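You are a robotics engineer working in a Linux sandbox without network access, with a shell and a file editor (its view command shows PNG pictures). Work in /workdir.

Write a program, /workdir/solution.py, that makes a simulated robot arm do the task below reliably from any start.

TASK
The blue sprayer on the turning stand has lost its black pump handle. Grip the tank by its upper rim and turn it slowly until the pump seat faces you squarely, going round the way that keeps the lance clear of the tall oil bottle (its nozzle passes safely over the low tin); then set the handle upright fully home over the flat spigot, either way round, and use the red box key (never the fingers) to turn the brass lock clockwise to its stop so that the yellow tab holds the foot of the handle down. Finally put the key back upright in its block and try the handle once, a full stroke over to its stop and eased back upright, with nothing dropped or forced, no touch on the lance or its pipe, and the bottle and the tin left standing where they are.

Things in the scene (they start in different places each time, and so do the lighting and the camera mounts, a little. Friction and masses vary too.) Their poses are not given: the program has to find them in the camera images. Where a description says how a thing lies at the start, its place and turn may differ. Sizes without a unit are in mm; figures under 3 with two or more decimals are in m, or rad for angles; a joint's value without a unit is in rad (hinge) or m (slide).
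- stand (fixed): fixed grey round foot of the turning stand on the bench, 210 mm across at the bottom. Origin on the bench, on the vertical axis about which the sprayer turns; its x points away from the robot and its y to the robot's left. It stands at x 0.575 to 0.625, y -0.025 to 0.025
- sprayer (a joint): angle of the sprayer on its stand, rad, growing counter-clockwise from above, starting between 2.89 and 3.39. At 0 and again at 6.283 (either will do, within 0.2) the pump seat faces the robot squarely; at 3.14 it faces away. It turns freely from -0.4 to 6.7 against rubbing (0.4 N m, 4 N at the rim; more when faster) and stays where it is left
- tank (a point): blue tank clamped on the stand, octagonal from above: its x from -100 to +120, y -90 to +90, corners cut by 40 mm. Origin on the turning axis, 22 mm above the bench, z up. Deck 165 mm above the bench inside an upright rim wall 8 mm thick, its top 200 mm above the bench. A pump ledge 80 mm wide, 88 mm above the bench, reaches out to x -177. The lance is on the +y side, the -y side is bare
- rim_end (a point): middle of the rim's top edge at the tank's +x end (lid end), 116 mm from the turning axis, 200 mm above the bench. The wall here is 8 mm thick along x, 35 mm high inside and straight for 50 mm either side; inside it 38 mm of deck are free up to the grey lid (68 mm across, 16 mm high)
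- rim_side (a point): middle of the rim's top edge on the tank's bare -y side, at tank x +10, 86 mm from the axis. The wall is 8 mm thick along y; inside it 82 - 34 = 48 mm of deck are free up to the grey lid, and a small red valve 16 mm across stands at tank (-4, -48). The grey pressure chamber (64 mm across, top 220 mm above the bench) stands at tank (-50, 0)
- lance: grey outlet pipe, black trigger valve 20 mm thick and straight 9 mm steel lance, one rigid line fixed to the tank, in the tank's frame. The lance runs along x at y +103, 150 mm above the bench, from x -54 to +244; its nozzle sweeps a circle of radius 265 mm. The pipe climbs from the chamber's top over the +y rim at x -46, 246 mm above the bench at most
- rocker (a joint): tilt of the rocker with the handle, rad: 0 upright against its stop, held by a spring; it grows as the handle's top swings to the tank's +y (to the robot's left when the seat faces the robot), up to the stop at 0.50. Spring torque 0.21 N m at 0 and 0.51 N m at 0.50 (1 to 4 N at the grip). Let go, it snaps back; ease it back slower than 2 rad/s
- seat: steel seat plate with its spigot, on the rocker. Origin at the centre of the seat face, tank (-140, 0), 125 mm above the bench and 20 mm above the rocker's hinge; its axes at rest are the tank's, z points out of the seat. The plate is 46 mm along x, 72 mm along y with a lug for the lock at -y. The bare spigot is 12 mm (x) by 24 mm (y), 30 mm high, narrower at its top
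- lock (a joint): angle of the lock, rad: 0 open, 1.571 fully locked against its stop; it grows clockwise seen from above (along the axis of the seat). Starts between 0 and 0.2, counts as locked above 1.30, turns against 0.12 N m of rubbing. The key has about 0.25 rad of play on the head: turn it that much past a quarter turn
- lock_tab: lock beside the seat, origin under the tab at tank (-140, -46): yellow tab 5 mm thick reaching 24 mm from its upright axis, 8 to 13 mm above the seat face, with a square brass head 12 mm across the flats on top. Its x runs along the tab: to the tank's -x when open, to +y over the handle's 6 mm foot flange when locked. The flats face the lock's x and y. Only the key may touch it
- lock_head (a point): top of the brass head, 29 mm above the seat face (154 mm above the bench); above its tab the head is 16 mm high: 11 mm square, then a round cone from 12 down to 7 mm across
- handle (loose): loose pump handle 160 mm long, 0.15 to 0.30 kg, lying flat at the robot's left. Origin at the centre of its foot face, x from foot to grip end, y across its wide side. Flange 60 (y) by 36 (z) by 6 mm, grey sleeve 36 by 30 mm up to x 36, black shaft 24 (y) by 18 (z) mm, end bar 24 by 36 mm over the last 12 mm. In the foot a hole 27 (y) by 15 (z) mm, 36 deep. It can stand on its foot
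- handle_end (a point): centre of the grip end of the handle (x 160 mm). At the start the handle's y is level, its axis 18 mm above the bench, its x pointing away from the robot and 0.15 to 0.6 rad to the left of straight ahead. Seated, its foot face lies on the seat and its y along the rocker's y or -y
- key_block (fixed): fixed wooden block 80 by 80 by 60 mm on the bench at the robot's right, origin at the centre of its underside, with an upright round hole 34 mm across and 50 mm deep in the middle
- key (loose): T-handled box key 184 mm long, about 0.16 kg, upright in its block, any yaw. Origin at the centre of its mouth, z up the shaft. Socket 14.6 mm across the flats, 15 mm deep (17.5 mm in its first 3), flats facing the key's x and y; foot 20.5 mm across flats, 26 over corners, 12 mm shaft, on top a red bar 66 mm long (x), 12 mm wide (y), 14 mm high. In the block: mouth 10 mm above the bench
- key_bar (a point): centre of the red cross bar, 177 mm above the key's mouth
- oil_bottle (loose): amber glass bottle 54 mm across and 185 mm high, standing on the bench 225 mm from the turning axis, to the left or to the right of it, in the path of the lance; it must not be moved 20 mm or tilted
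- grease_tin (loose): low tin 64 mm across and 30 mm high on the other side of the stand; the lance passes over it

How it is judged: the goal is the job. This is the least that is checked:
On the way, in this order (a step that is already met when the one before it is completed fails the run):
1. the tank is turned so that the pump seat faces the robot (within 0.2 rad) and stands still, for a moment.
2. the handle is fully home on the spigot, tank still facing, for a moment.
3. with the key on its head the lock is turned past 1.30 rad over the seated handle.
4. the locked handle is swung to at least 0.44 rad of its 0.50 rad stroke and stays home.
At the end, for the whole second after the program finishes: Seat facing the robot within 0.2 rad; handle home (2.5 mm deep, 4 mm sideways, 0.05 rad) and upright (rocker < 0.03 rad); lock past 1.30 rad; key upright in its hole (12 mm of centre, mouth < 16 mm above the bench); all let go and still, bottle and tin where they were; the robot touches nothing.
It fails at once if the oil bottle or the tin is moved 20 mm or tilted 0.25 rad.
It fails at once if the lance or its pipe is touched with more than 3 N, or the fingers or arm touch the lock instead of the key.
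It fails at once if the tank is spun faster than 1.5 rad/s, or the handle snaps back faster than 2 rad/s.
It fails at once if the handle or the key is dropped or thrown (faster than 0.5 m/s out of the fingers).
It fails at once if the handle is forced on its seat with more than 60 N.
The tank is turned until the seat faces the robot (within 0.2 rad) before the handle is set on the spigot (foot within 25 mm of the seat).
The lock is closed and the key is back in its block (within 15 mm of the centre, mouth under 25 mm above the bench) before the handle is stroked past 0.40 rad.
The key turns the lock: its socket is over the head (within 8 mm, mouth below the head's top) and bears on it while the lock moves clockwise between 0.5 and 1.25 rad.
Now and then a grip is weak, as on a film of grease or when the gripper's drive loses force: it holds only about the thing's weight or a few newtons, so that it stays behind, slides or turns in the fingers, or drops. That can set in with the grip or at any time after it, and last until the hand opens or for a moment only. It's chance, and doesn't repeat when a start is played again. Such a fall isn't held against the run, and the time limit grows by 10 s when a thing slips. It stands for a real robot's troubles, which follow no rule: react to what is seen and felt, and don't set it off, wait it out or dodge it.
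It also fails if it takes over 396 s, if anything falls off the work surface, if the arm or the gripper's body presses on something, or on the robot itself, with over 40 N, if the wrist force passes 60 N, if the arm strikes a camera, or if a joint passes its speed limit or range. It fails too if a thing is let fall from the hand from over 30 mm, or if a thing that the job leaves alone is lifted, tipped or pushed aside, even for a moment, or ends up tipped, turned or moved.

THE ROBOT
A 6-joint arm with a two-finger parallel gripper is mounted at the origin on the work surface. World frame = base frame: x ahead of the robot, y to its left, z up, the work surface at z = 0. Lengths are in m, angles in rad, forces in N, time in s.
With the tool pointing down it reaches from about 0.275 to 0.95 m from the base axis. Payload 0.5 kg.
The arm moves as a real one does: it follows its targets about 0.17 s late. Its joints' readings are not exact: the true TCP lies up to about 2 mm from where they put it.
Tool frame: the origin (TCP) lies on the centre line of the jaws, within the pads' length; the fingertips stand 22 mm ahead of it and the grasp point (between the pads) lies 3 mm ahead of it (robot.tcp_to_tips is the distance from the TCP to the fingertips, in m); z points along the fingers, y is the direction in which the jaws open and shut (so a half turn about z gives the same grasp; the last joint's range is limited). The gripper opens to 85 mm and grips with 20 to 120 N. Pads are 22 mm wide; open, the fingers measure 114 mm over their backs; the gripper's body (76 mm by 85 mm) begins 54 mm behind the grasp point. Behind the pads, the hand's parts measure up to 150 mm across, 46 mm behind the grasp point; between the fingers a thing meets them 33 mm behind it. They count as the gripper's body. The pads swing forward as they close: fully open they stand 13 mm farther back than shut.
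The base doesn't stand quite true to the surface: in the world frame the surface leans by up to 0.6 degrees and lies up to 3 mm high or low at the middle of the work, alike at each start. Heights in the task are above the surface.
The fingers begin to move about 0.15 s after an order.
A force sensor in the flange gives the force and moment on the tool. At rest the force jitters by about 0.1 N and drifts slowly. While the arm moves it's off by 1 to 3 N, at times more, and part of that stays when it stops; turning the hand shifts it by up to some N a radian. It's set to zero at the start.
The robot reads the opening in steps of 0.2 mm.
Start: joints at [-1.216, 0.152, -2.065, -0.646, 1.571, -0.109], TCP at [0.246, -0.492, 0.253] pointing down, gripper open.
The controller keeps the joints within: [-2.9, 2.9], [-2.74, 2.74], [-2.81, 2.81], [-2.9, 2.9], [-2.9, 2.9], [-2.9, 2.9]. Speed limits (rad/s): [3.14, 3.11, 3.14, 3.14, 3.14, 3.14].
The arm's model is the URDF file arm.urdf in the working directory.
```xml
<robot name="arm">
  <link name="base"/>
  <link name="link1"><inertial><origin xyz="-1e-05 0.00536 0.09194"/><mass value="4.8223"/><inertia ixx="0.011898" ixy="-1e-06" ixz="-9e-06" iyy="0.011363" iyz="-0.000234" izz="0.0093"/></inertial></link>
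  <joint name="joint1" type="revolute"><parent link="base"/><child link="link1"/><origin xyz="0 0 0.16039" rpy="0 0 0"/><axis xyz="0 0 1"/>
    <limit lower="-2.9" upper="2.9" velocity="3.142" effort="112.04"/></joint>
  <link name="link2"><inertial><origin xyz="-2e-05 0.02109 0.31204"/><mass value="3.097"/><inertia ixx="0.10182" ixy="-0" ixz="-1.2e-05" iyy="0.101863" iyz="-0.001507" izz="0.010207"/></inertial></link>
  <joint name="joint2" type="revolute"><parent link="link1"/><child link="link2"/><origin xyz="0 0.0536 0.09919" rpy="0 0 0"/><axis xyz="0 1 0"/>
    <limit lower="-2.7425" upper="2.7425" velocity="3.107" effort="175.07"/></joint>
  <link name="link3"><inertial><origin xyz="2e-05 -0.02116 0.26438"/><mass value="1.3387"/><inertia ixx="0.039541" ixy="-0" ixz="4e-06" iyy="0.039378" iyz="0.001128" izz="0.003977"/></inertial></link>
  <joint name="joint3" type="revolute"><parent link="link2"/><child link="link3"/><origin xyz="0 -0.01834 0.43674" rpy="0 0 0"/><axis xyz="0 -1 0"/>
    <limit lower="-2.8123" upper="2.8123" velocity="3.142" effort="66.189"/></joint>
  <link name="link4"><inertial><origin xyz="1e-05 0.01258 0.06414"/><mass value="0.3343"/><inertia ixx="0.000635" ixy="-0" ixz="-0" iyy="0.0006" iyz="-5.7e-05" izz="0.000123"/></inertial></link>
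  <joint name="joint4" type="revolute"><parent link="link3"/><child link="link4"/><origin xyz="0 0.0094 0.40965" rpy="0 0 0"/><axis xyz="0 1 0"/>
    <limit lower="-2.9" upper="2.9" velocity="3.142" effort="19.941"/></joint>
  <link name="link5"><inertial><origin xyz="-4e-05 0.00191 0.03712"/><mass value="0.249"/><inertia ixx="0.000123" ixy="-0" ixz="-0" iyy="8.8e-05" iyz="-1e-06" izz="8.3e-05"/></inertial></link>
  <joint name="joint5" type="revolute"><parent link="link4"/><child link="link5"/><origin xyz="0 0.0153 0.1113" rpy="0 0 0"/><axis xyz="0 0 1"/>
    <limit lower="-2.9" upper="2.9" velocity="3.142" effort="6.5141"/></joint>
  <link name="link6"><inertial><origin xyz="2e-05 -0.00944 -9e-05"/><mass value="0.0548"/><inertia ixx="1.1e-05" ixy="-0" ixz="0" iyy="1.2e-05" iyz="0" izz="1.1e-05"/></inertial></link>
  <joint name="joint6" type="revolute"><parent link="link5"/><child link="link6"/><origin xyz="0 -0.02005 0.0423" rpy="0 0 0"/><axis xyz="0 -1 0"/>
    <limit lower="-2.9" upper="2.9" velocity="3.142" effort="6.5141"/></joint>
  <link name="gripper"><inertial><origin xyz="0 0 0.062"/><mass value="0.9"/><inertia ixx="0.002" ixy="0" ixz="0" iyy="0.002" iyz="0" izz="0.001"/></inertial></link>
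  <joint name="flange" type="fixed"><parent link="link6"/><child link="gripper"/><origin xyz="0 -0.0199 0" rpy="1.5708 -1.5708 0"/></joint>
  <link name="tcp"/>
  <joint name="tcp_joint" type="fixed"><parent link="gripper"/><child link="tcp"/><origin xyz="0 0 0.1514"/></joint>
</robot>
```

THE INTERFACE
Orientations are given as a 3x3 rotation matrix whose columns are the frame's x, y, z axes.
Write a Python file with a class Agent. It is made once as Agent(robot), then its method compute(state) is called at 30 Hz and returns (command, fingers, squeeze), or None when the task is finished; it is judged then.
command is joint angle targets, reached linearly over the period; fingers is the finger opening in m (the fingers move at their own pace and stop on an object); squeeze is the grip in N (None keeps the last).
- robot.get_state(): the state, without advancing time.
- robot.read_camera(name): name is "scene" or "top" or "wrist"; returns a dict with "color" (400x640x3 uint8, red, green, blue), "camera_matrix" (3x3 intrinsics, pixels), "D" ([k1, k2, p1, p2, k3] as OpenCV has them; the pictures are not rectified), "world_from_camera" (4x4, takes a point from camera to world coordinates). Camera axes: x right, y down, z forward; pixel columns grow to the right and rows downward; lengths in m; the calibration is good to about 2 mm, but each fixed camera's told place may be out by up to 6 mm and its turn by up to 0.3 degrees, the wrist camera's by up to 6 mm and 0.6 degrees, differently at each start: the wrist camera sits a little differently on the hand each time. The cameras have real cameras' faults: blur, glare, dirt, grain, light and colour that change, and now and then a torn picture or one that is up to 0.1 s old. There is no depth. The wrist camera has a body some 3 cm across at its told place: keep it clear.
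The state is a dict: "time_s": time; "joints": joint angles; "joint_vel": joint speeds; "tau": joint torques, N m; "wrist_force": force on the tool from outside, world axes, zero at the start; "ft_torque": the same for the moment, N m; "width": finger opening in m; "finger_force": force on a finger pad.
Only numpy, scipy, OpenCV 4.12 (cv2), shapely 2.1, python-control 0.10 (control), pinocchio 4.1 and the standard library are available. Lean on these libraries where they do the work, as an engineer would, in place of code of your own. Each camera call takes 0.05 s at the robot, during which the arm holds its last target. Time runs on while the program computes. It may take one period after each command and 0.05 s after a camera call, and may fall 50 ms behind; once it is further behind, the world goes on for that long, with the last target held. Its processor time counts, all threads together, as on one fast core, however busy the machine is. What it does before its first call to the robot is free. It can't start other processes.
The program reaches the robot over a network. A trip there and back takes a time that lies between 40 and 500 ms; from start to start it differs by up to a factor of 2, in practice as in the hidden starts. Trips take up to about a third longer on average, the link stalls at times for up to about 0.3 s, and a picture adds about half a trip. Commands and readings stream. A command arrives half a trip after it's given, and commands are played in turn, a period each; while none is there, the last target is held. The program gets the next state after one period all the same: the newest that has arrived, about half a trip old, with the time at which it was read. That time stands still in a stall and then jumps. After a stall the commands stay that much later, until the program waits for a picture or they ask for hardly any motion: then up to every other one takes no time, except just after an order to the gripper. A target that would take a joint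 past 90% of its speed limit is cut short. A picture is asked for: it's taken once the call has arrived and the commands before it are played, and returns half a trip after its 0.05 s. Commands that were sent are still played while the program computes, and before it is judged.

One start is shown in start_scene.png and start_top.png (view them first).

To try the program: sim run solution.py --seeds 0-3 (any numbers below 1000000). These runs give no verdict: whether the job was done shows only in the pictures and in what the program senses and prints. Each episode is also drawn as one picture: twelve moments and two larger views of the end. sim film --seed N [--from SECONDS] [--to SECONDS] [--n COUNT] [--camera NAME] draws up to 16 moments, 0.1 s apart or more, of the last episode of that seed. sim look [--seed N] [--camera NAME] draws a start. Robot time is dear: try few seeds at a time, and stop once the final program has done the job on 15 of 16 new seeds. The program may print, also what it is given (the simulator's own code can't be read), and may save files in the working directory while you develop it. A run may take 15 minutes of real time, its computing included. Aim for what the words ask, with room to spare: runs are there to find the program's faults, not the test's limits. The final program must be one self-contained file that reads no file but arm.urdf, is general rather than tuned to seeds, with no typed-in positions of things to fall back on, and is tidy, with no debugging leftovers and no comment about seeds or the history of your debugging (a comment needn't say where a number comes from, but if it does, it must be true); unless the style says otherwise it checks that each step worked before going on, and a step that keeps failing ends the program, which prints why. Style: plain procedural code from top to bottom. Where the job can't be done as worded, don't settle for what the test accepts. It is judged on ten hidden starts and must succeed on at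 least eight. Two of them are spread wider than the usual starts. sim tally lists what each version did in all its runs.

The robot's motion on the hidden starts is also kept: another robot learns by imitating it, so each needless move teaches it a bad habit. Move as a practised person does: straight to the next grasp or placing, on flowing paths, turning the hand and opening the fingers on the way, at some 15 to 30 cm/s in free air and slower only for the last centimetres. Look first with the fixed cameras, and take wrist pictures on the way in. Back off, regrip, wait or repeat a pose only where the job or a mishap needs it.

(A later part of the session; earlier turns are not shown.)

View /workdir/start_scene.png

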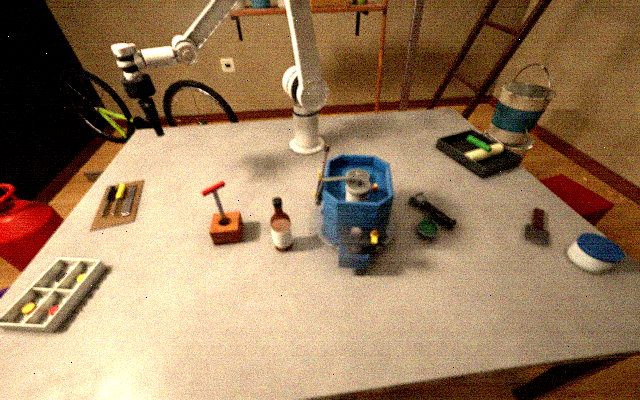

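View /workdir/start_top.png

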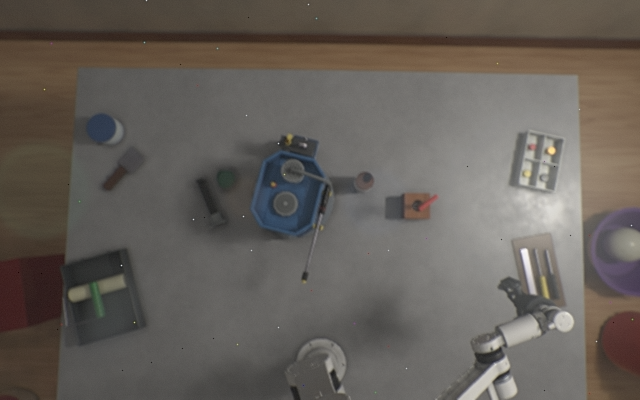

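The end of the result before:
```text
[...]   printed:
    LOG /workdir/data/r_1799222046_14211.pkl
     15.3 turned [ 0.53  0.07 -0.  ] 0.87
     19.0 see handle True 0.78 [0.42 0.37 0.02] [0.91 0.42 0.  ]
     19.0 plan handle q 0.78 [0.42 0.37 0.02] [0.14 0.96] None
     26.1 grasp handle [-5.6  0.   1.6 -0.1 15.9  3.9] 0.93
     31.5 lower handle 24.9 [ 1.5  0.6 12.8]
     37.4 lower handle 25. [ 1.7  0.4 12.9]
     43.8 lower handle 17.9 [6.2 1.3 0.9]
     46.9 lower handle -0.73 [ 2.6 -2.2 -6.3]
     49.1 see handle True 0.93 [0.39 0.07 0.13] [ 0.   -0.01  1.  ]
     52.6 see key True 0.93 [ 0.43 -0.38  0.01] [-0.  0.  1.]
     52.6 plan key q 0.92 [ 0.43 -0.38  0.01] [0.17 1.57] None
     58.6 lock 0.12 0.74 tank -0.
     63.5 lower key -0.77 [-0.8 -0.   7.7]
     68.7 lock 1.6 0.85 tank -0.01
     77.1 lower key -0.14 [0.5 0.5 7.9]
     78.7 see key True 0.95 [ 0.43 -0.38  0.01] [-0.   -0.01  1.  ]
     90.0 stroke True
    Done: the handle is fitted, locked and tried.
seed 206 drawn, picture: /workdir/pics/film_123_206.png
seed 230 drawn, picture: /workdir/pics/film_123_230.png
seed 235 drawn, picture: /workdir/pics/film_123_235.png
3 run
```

```bash
cd /workdir; cp dev/V.py solution.py; sed -n '/^# -* picking and placing/,$p' solution.py
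```

```bash
cd /workdir; cmp dev/V.py solution.py; sim run solution.py --seeds 300-307 | grep -v printed:
```

```text
# ---------------------------------------------------------------- picking and placing a rod

# A way in: the heights of the first and last edge on which a rod may catch, how far to press
# beyond the goal, and the measured height below which the rod counts as home.
Way = namedtuple("Way", "first last press home")
OVER_SPIGOT = Way(0.030, 0.021, 0.002, 0.005)
OVER_HEAD = Way(0.015, 0.007, 0.002, 0.0035)
INTO_BLOCK = Way(0.050, 0.049, 0.001, 0.005)
ONTO_BENCH = Way(0.002, 0.000, 0.002, 0.005)
SIDESTEPS = [(1, 0), (-1, 0), (1.8, 0), (0, 1), (0, -1), (-1.8, 0)]      # x is the less certain


def pick(arm, rod, hand):
    rod.grasp, rod.guesses = inv(rod.pose) @ hand, [rod.pose]
    above = hand @ frame(z=0.05) if standing(rod.pose) else raised(hand, 0.05)
    yield from glide(arm, (above, FAST), (hand, 0.8 * NEAR), blend=0.5)
    yield from close_fingers(arm, 30 if standing(rod.pose) else 70, rod.thickness)
    arm.holding = True


def let_go(arm, rod):
    """Open the fingers and plan their way out: up past the top, but first back if the bar lies across them."""
    top = apply(arm.pose @ inv(rod.grasp), (rod.top + 0.012, 0, 0))[2]
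    out = arm.pose @ frame(z=0.07 if abs(rod.grasp[1, 1]) < 0.7 else 0)
    arm.way_out = [out, raised(out, max(top + 0.042 - out[2, 3], 0))]
    yield from open_fingers(arm, OPENING)


def after_slip(arm, rod):
    """A rod lost close to where it last rested is looked for there first."""
    print(f"The {rod.name} slipped out of the fingers.")
    if norm((sensed_pose(arm) @ inv(rod.grasp) - rod.guesses[0])[:2, 3]) > 0.09:
        rod.guesses = []
    yield from let_go(arm, rod)


def see_grasp(view, rod):
    """Measure how the rod sits in the fingers; it can slide and turn between the pads."""
    def refine(guess, slide, turn):
        return fit(view, rod.parts, guess, (slide, 0.001, slide, 0.01, turn, 0.01), view.hand, spacing=3)

    def foot_shown(found):
        return np.sum(outline(view, rod.parts, found[0], 3)[0][:, 0] < 0.04)

    rod.pose = view.hand @ inv(rod.grasp)
    found = refine(rod.pose, 0.004, 0.02)
    if found[1] < 0.86:
        shifted = refine(rod.pose, 0.009, 0.07)
        # A pose that hides the faint foot behind the bar would score well for the wrong reason.
        if shifted[1] > found[1] + 0.06 and foot_shown(shifted) >= 0.7 * foot_shown(found):
            found = shifted
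    if found[1] < 0.68:
        guesses = [view.hand @ frame(pitch=turn) @ inv(rod.grasp) @ frame(slide)
                   for turn in np.arange(-0.6, 1.3, 0.2) for slide in (-0.04, -0.02, 0, 0.02)]
        rough, _ = best_fit(view, rod.parts, guesses, (0.012, 0, 0.012, 0, 0.12, 0), about=view.hand, spacing=10)
        slipped = refine(rough, 0.003, 0.03)
        if slipped[1] > max(found[1] + 0.12, 0.68):
            found = slipped
    if found[1] > 0.55:
        rod.pose, rod.grasp = found[0], inv(found[0]) @ view.hand
    view.cover.append((rod.parts, rod.pose))
    return view


def height_above(hand, rod, goal):
    return (hand @ inv(rod.grasp))[2, 3] - goal[2, 3]


def lift_clear(arm, rod, goal, way):
    lift = max(way.first + 0.014 - height_above(arm.pose, rod, goal), 0.005)
    yield from glide(arm, (raised(arm.pose, lift), SLOW), blend=0.3)


def lower(arm, rod, goal, way):
    """Lower the rod to goal and press a little beyond it, feeling the way past the heights
    at which it may catch. Returns how far above goal it ends up."""
    zero = load(arm, 6)
    rod.guesses = [goal, raised(goal, way.last)]
    left = height_above(arm.pose, rod, goal)
    stages = [(way.first + 0.012, NEAR), (way.first + 0.002, SLOW), (way.last - 0.004, CREEP), (0.003, 3 * CREEP)]
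    legs = [(raised(goal, height) @ rod.grasp, speed) for height, speed in stages if 0 < height < left]
    caught = yield from glide(arm, *legs, (raised(goal, -way.press) @ rod.grasp, CREEP), blend=0.3,
                              until=lambda: (load(arm, 2) - zero)[2] > 11)
    if caught:
        overrun = sensed_pose(arm)[2, 3] - arm.pose[2, 3]
        yield from glide(arm, (raised(arm.pose, max(overrun - 0.001, 0)), NEAR), blend=0.1)
    yield from pause(arm, 0.6 if caught else 0.1)
    see_grasp(wrist_view(arm), rod)
    yield from send(arm)
    return height_above(sensed_pose(arm), rod, goal)


def insert(arm, rod, goal, way):
    """Lower the rod home; returns whether it got there. If it catches, lift it and try beside
    the best place so far: the higher it caught there, the further off it was."""
    aim, best = goal, np.inf
    if height_above(arm.pose, rod, goal) < way.first + 0.008:
        yield from lift_clear(arm, rod, goal, way)
    for _ in range(6):
        left = yield from lower(arm, rod, aim, way)
        if way.home < left < way.last + 0.002:
            left = yield from lower(arm, rod, aim, way._replace(first=left, last=left - 0.002))
        if left < way.home:
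            return True
        if left < best - 0.002:
            best, centre, sidesteps = left, aim, iter(SIDESTEPS)
        aim = frame(*np.interp(best, (way.last, way.first), (0.002, 0.005)) * np.array(next(sidesteps))) @ centre
        yield from lift_clear(arm, rod, goal, way)
        yield from look(arm, lambda view: see_grasp(view, rod))
        yield from pause(arm, 0.2)
    return False


def into_block(arm, key, goal):
    if not (yield from insert(arm, key, goal, INTO_BLOCK)):
        raise Failed("the key does not go into its block")


def in_block(scene, pose):
    return standing(pose) and norm((pose - scene.block @ BLOCK_FLOOR)[:3, 3]) < 0.02


def carrying_lift(things, rod, start, end):
    """How far above the straight way between two hand poses hand and rod clear everything,
    even if the rod slides 30 mm out of the fingers."""
    body = np.vstack([p.points for p in rod.parts] + [cloud((-30, 160), (-12, 12), (-9, 9))])
    points = np.vstack([HAND_CLOUD, apply(inv(rod.grasp), body)])
    swept = np.vstack([apply(between(start, end, share), points) for share in np.linspace(0.1, 1, 10)])
    return next((lift for lift in np.arange(0.03, 0.3, 0.03) if clearance(things, swept + (0, 0, lift)) > 0.008), 0.3)


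def stop_over(arm, scene, rod, goal):
    """Put the rod down to take it again in a better grasp."""
    stowing = in_block(scene, goal)
    above = raised(goal, 0.09 if stowing else 0.045 if standing(goal) else 0.02) @ rod.grasp
    lift = carrying_lift(obstacles(scene), rod, arm.pose, above)
    legs = (raised(arm.pose, lift + 0.01), NEAR), (raised(above, lift), FAST), (above, NEAR)
    if standing(goal):
        yield from glide(arm, *legs)
        yield from look(arm, lambda view: see_grasp(view, rod))
        yield from pause(arm, 0.2)
        yield from (into_block(arm, rod, goal) if stowing else lower(arm, rod, goal, ONTO_BENCH))
    else:
        yield from glide(arm, *legs, (raised(goal, 0.001) @ rod.grasp, SLOW))
        rod.guesses = [goal]
    yield from let_go(arm, rod)


# ---------------------------------------------------------------- the handle

def seat_goal(scene):
    return scene.tank @ SEAT @ UPRIGHT


def see_tank(view, scene):
    """Refine the tank's pose: by its rim first, then by the seat itself."""
    seat = SEAT_PLATE + moved(LOCK_PARTS, LOCK @ frame(yaw=-scene.lock))
    spread = (0.005, 0.005, 0.003, 0.06, 0, 0)
    found = fit(view, RIM + seat, scene.tank, spread)
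    if found[1] < 0.6:
        found = best_fit(view, RIM + seat, [scene.tank @ frame(yaw=turn) for turn in (0, -0.1, 0.1)], spread)
    tank = good(found, 0.45)
    if tank is None:
        return None
    if abs(heading(tank)) > 0.18:
        raise Failed("the tank has turned away")
    refined = good(fit(view, RIM[2:] + seat, tank, (0.003, 0.003, 0, 0, 0, 0), spacing=3), 0.4)
    scene.tank = tank if refined is None else refined
    return scene.tank


def seat_handle(arm, scene):
    """Carry the handle in from the left, in front of the tank, and lower it over the spigot.
    If that cannot be done in this grasp, stand it on the bench to be taken by its top."""
    handle, planned = scene.handle, scene.handle.grasp

    def hover():
        """Beside the seat with the foot above the rim, which a handle that has swung would else hit."""
        return frame(0, 0.07, 0.08) @ seat_goal(scene) @ handle.grasp

    def see(view):
        return see_tank(see_grasp(view, handle), scene)

    start, end = raised(arm.pose, 0.05), hover()
    via = between(start, end, 0.55)
    via[:2, 3] = min(start[0, 3], end[0, 3] + 0.02), 0.75 * start[1, 3] + 0.25 * end[1, 3]
    yield from glide(arm, (start, NEAR), (via, FAST), (end, FAST))
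    yield from measure(arm, see, "the seat")
    shifted = norm(coords(inv(planned) @ handle.grasp)[[0, 4]] / (0.012, 0.08)) > 1
    usable = not shifted or fits_seat(scene, handle.grasp)
    if shifted and usable:
        yield from glide(arm, (hover(), NEAR))
        yield from measure(arm, see, "the seat")
    if usable and (yield from insert(arm, handle, seat_goal(scene), OVER_SPIGOT)):
        yield from let_go(arm, handle)
        return
    print("The handle does not go home as it sits in the fingers.")
    place = standing_place(scene, handle, handle.grasp)
    if place is None:
        raise Failed("there is no room to put the handle down")
    yield from stop_over(arm, scene, handle, place)


def is_seated(scene, pose):
    """Caught on the spigot, the handle would stand some 20 mm higher."""
    return norm((pose - seat_goal(scene))[:3, 3]) < 0.011 and pose[2, 0] > np.cos(0.08)


def fit_handle(arm, scene):
    """Repeat until the handle is seen standing on its seat."""
    handle = scene.handle
    for _ in range(8):
        try:
            yield from locate(arm, scene, handle)
            scene.seated = is_seated(scene, handle.pose)
            if scene.seated:
                return
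            hand, stopover = plan_pick(scene, handle)
            yield from pick(arm, handle, hand)
            if stopover is None:
                yield from seat_handle(arm, scene)
            else:
                yield from stop_over(arm, scene, handle, stopover)
        except Slipped:
            yield from after_slip(arm, handle)
    raise Failed("the handle does not stay on its seat")


# ---------------------------------------------------------------- the lock

LOCKED = 1.45


def tab_angle(view, tank):
    """The lock's angle, from the direction in which the picture is yellowest."""
    angles = np.arange(-0.4, 2.0, 0.05)
    tab = list(product((-0.013, -0.017, -0.021), (-0.003, 0, 0.003), [-0.016]))
    pixels = project(view, np.array([apply(tank @ LOCK @ frame(yaw=-angle), tab) for angle in angles]))
    colours = np.log(cv2.remap(view.colour, pixels.astype(np.float32), None, cv2.INTER_LINEAR) + 8)
    yellowness = (colours[..., :2].min(axis=2) - colours[..., 2]).mean(axis=1)
    return angles[yellowness >= 0.7 * yellowness.max() + 0.3 * yellowness.min()].mean()


def see_lock(view, scene):
    """Measure the key in the fingers, the tank and the lock; returns the top of the lock's head."""
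    see_grasp(view, scene.key).cover.append((HANDLE, seat_goal(scene)))
    scene.lock = tab_angle(view, scene.tank)
    if see_tank(view, scene) is None:
        return None
    guess = scene.tank @ LOCK @ frame(yaw=-tab_angle(view, scene.tank))
    head = good(fit(view, LOCK_PARTS, guess, (0.0015, 0.0015, 0, 0.1, 0, 0), spacing=2), 0.4)
    if head is not None:
        scene.lock = -heading(inv(scene.tank) @ head)
    return head


def twist_key(arm, key, home, angle):
    """Turn the key clockwise about its socket, then back until it stands free of the head's flats."""
    hand, zero, turned = inv(home) @ arm.pose, load(arm, 1), 0.0

    def at(turn):
        return home @ frame(yaw=-turn) @ hand

    def pried_open():
        return arm.state["width"] > key.thickness + 0.004

    for _ in range(3):
        ease = max(angle - 0.3, turned)
        turns = sweep([turned, ease, angle], [(ease - turned) / 1.0, (angle - ease) / 0.45], 0.4)
        yield from follow(arm, map(at, turns), until=lambda: pried_open() or (load(arm) - zero)[5] > 0.5)
        if not pried_open():
            break
        turned = max(heading(at(0)) - heading(sensed_pose(arm)) - 0.25, 0)
        yield from glide(arm, (at(turned), FAST), blend=0.3)
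        yield from open_fingers(arm, key.thickness + 0.006)
        yield from close_fingers(arm, 30, key.thickness)
        arm.holding = True
    return at(heading(at(0)) - heading(arm.pose) - 0.3)


def turn_lock(arm, scene):
    """With the key in the hand: set it on the head, turn the lock to its stop and lift it off.
    Leaves the lock as it is if the key needs a new grip first."""
    key = scene.key
    beside = frame(-0.005, -0.035, 0.015) @ scene.tank @ LOCK @ UPRIGHT @ key.grasp
    approach = frame(-0.015, -0.07) @ beside
    yield from glide(arm, (raised(arm.pose, 0.10 if arm.pose[2, 3] < 0.25 else 0.04), 1.5 * NEAR),
                     (approach, FAST), (beside, FAST))
    for attempt in range(4):
        head = yield from measure(arm, lambda view: see_lock(view, scene), "the lock")
        if scene.lock > LOCKED:
            return
        if key.grasp[0, 3] > key.top + 0.015:
            print("The key has slid down to the fingertips.")
            return
        if attempt < 3:
            home = raised(head, -0.015)
            if not (yield from insert(arm, key, home @ UPRIGHT, OVER_HEAD)):
                print("The key does not go on as it sits in the fingers.")
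                yield from glide(arm, (raised(approach, 0.01), FAST))
                return
            slack = yield from twist_key(arm, key, home, 2.0 - scene.lock)
            key.guesses = [slack @ inv(key.grasp)]
            yield from glide(arm, (slack, 1.5 * NEAR), (raised(slack, 0.04), 2 * SLOW),
                             (raised(approach, 0.01) @ frame(yaw=-0.3), FAST), blend=0.4)
    raise Failed("the lock does not turn to its stop")


def stow_key(arm, scene):
    key = scene.key
    goal = frame(*scene.block[:3, 3], heading(arm.pose)) @ BLOCK_FLOOR @ UPRIGHT
    key.guesses = [goal]
    yield from glide(arm, (raised(goal, 0.11) @ key.grasp, FAST), (raised(goal, 0.08) @ key.grasp, NEAR))
    see_grasp(wrist_view(arm), key)
    yield from pause(arm, 0.2)
    yield from into_block(arm, key, goal)
    yield from let_go(arm, key)


def see_block(view, scene):
    if in_block(scene, scene.key.pose):
        block = good(fit(view, BLOCK, scene.block, (0.014, 0.014, 0.003, 0.08, 0, 0)))
        scene.block = scene.block if block is None else block


def clear_key_from_lance(arm, scene):
    """If the key stands where the lance has to pass, stand it on the bench beyond its block."""
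    key = scene.key

    def in_the_way(margin):
        return way_round(scene) > 0 and standing(key.pose) and norm((key.pose - scene.tank)[:2, 3]) < 0.265 + margin

    if not in_the_way(0.018):
        return
    for _ in range(5):
        try:
            see_block((yield from locate(arm, scene, key)), scene)
            if not in_the_way(0.04):
                return
            outward = (scene.block - scene.tank)[:2, 3]
            spot = scene.block[:2, 3] + 0.10 * outward / norm(outward)
            yield from pick(arm, key, top_grasp(key))
            yield from stop_over(arm, scene, key, frame(*spot, 0, heading(arm.pose)) @ UPRIGHT)
        except Slipped:
            yield from after_slip(arm, key)
    raise Failed("the key cannot be taken out of the lance's way")


def lock_handle(arm, scene):
    """Repeat until the lock is closed and the key is seen upright in its block."""
    key = scene.key
    for _ in range(8):
        try:
            view = yield from locate(arm, scene, key)
            if scene.lock > LOCKED and in_block(scene, key.pose) and key.pose[2, 0] > np.cos(0.12):
                return
            see_block(view, scene)
            hand, stopover = plan_pick(scene, key)
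            yield from pick(arm, key, hand)
            if stopover is not None:
                yield from stop_over(arm, scene, key, stopover)
                continue
            if scene.lock > LOCKED:
                yield from glide(arm, (raised(arm.pose, 0.10), 1.5 * NEAR))
            else:
                yield from turn_lock(arm, scene)
            yield from stow_key(arm, scene)
        except Slipped:
            yield from after_slip(arm, key)
    raise Failed("the key does not get to the lock and back into its block")


# ---------------------------------------------------------------- the trial stroke

def see_seated_handle(view, scene):
    """The handle's pose, if it stands home and upright on its seat."""
    view.cover.append((HANDLE, seat_goal(scene)))
    if see_tank(view, scene) is None:
        return None
    view.cover.pop()
    seat = scene.tank @ SEAT
    pose = good(fit(view, HANDLE, seat @ UPRIGHT, (0.003, 0.003, 0.006, 0.1, 0.02, 0.03), seat))
    return pose if pose is not None and is_seated(scene, pose) else None


def swing_handle(arm, hinge):
    """Swing the gripped handle over until its stop is felt and ease it back; returns whether it was felt."""
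    hand = inv(hinge) @ arm.pose
    moments = []

    def at(angle):
        return hinge @ frame(roll=-angle) @ hand

    def stop_felt():
        sensed, wrench = inv(hinge) @ sensed_pose(arm), load(arm, 4)
        if -coords(sensed)[5] > 0.40:
            moments.append(wrench[3] + np.cross(apply(sensed, (0, 0, SENSOR_HEIGHT)), wrench[:3])[0])
        return len(moments) > 8 and moments[-1] > np.median(moments[:8]) + 0.9

    # The handle's play on the spigot adds to the rocker's 0.50 rad.
    angles = sweep([0, 0.49, 0.555, 0.555, 0.60, 0.60], [0.49 / 0.4, 0.8, 0.7, 1.0, 0.7], 0.4)
    felt = yield from follow(arm, map(at, angles), until=stop_felt)
    reached = -coords(inv(hinge) @ arm.pose)[5]
    yield from follow(arm, map(at, sweep([reached, 0], [reached / 0.4], 0.6)))
    return felt


def try_stroke(arm, scene):
    handle = scene.handle
    handle.pose = seat_goal(scene)
    yield from travel(arm, scene, frame(0, -0.025, 0.062) @ top_grasp(handle))
    felt = False
    for attempt in range(4):
        handle.pose = yield from measure(arm, lambda view: see_seated_handle(view, scene), "the handle on its seat")
        if felt:
            return
        if attempt < 3:
            hand = frame(*top_grasp(handle)[:3, 3], heading(scene.tank))
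            yield from glide(arm, (raised(hand, 0.04), NEAR), (hand, 0.8 * NEAR), blend=0.4)
            width = yield from close_fingers(arm, 20, handle.thickness)
            if abs(width - handle.thickness) < 0.004:
                felt = yield from swing_handle(arm, scene.tank @ HINGE)
            yield from open_fingers(arm, OPENING)
            yield from glide(arm, (raised(hand, 0.06), NEAR))
    raise Failed("the handle does not reach its stop")


# ---------------------------------------------------------------- the job

def job(arm):
    try:
        calibrate_wrist_camera(arm)
        scene = survey(arm)
        yield from clear_key_from_lance(arm, scene)
        yield from turn_tank(arm, scene)
        yield from fit_handle(arm, scene)
        yield from lock_handle(arm, scene)
        yield from try_stroke(arm, scene)
        print("Done: the handle is fitted, locked and tried.")
    except Failed as failure:
        print(f"Stopped: {failure}.")


class Agent:
    def __init__(self, robot):
        joints = np.array(robot.get_state()["joints"], float)
        self.arm = SimpleNamespace(robot=robot, state=None, loads=[], joints=joints, pose=hand_pose(joints),
                                   directions=np.zeros(6), fingers=0.085, squeeze=30, holding=False,
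                                   way_out=[], mount=None, told_mount=None)
        self.commands = job(self.arm)

    def compute(self, state):
        self.arm.state = state
        self.arm.loads.append(np.r_[state["wrist_force"], state["ft_torque"]])
        return next(self.commands, None)
```

```text
seed 300: ran (75.99 s, 1.9 s of it while the program computed)
  peaks (forces smoothed over 0.04 s; joint_speed as a share of its limit): {'wrist_N': 23.88, 'joint_speed': 0.54}
    Done: the handle is fitted, locked and tried.
seed 301: ran (76.63 s, 1.75 s of it while the program computed)
  peaks (forces smoothed over 0.04 s; joint_speed as a share of its limit): {'wrist_N': 21.42, 'joint_speed': 0.56}
    Done: the handle is fitted, locked and tried.
seed 302: ran (71.49 s, 1.88 s of it while the program computed)
  peaks (forces smoothed over 0.04 s; joint_speed as a share of its limit): {'wrist_N': 20.19, 'joint_speed': 0.58}
    Done: the handle is fitted, locked and tried.
seed 303: ran (78.93 s, 1.86 s of it while the program computed)
  peaks (forces smoothed over 0.04 s; joint_speed as a share of its limit): {'wrist_N': 26.2, 'joint_speed': 0.51}
    Done: the handle is fitted, locked and tried.
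seed 304: ran (79.77 s, 2.13 s of it while the program computed)
  peaks (forces smoothed over 0.04 s; joint_speed as a share of its limit): {'wrist_N': 28.47, 'joint_speed': 0.62}
    Done: the handle is fitted, locked and tried.
seed 305: ran (84.35 s, 1.93 s of it while the program computed)
  peaks (forces smoothed over 0.04 s; joint_speed as a share of its limit): {'wrist_N': 19.53, 'joint_speed': 0.58}
    Done: the handle is fitted, locked and tried.
seed 306: ran (80.59 s, 1.94 s of it while the program computed)
  peaks (forces smoothed over 0.04 s; joint_speed as a share of its limit): {'wrist_N': 21.6, 'joint_speed': 0.59}
    The key slipped out of the fingers.
    Done: the handle is fitted, locked and tried.
seed 307: ran (71.31 s, 1.82 s of it while the program computed)
  peaks (forces smoothed over 0.04 s; joint_speed as a share of its limit): {'wrist_N': 30.64, 'joint_speed': 0.52}
    Done: the handle is fitted, locked and tried.
seed 300 drawn, picture: /workdir/pics/film_131_300.png
seed 301 drawn, picture: /workdir/pics/film_131_301.png
seed 302 drawn, picture: /workdir/pics/film_131_302.png
seed 303 drawn, picture: /workdir/pics/film_131_303.png
seed 304 drawn, picture: /workdir/pics/film_131_304.png
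seed 305 drawn, picture: /workdir/pics/film_131_305.png
seed 306 drawn, picture: /workdir/pics/film_131_306.png
seed 307 drawn, picture: /workdir/pics/film_131_307.png
8 run
```

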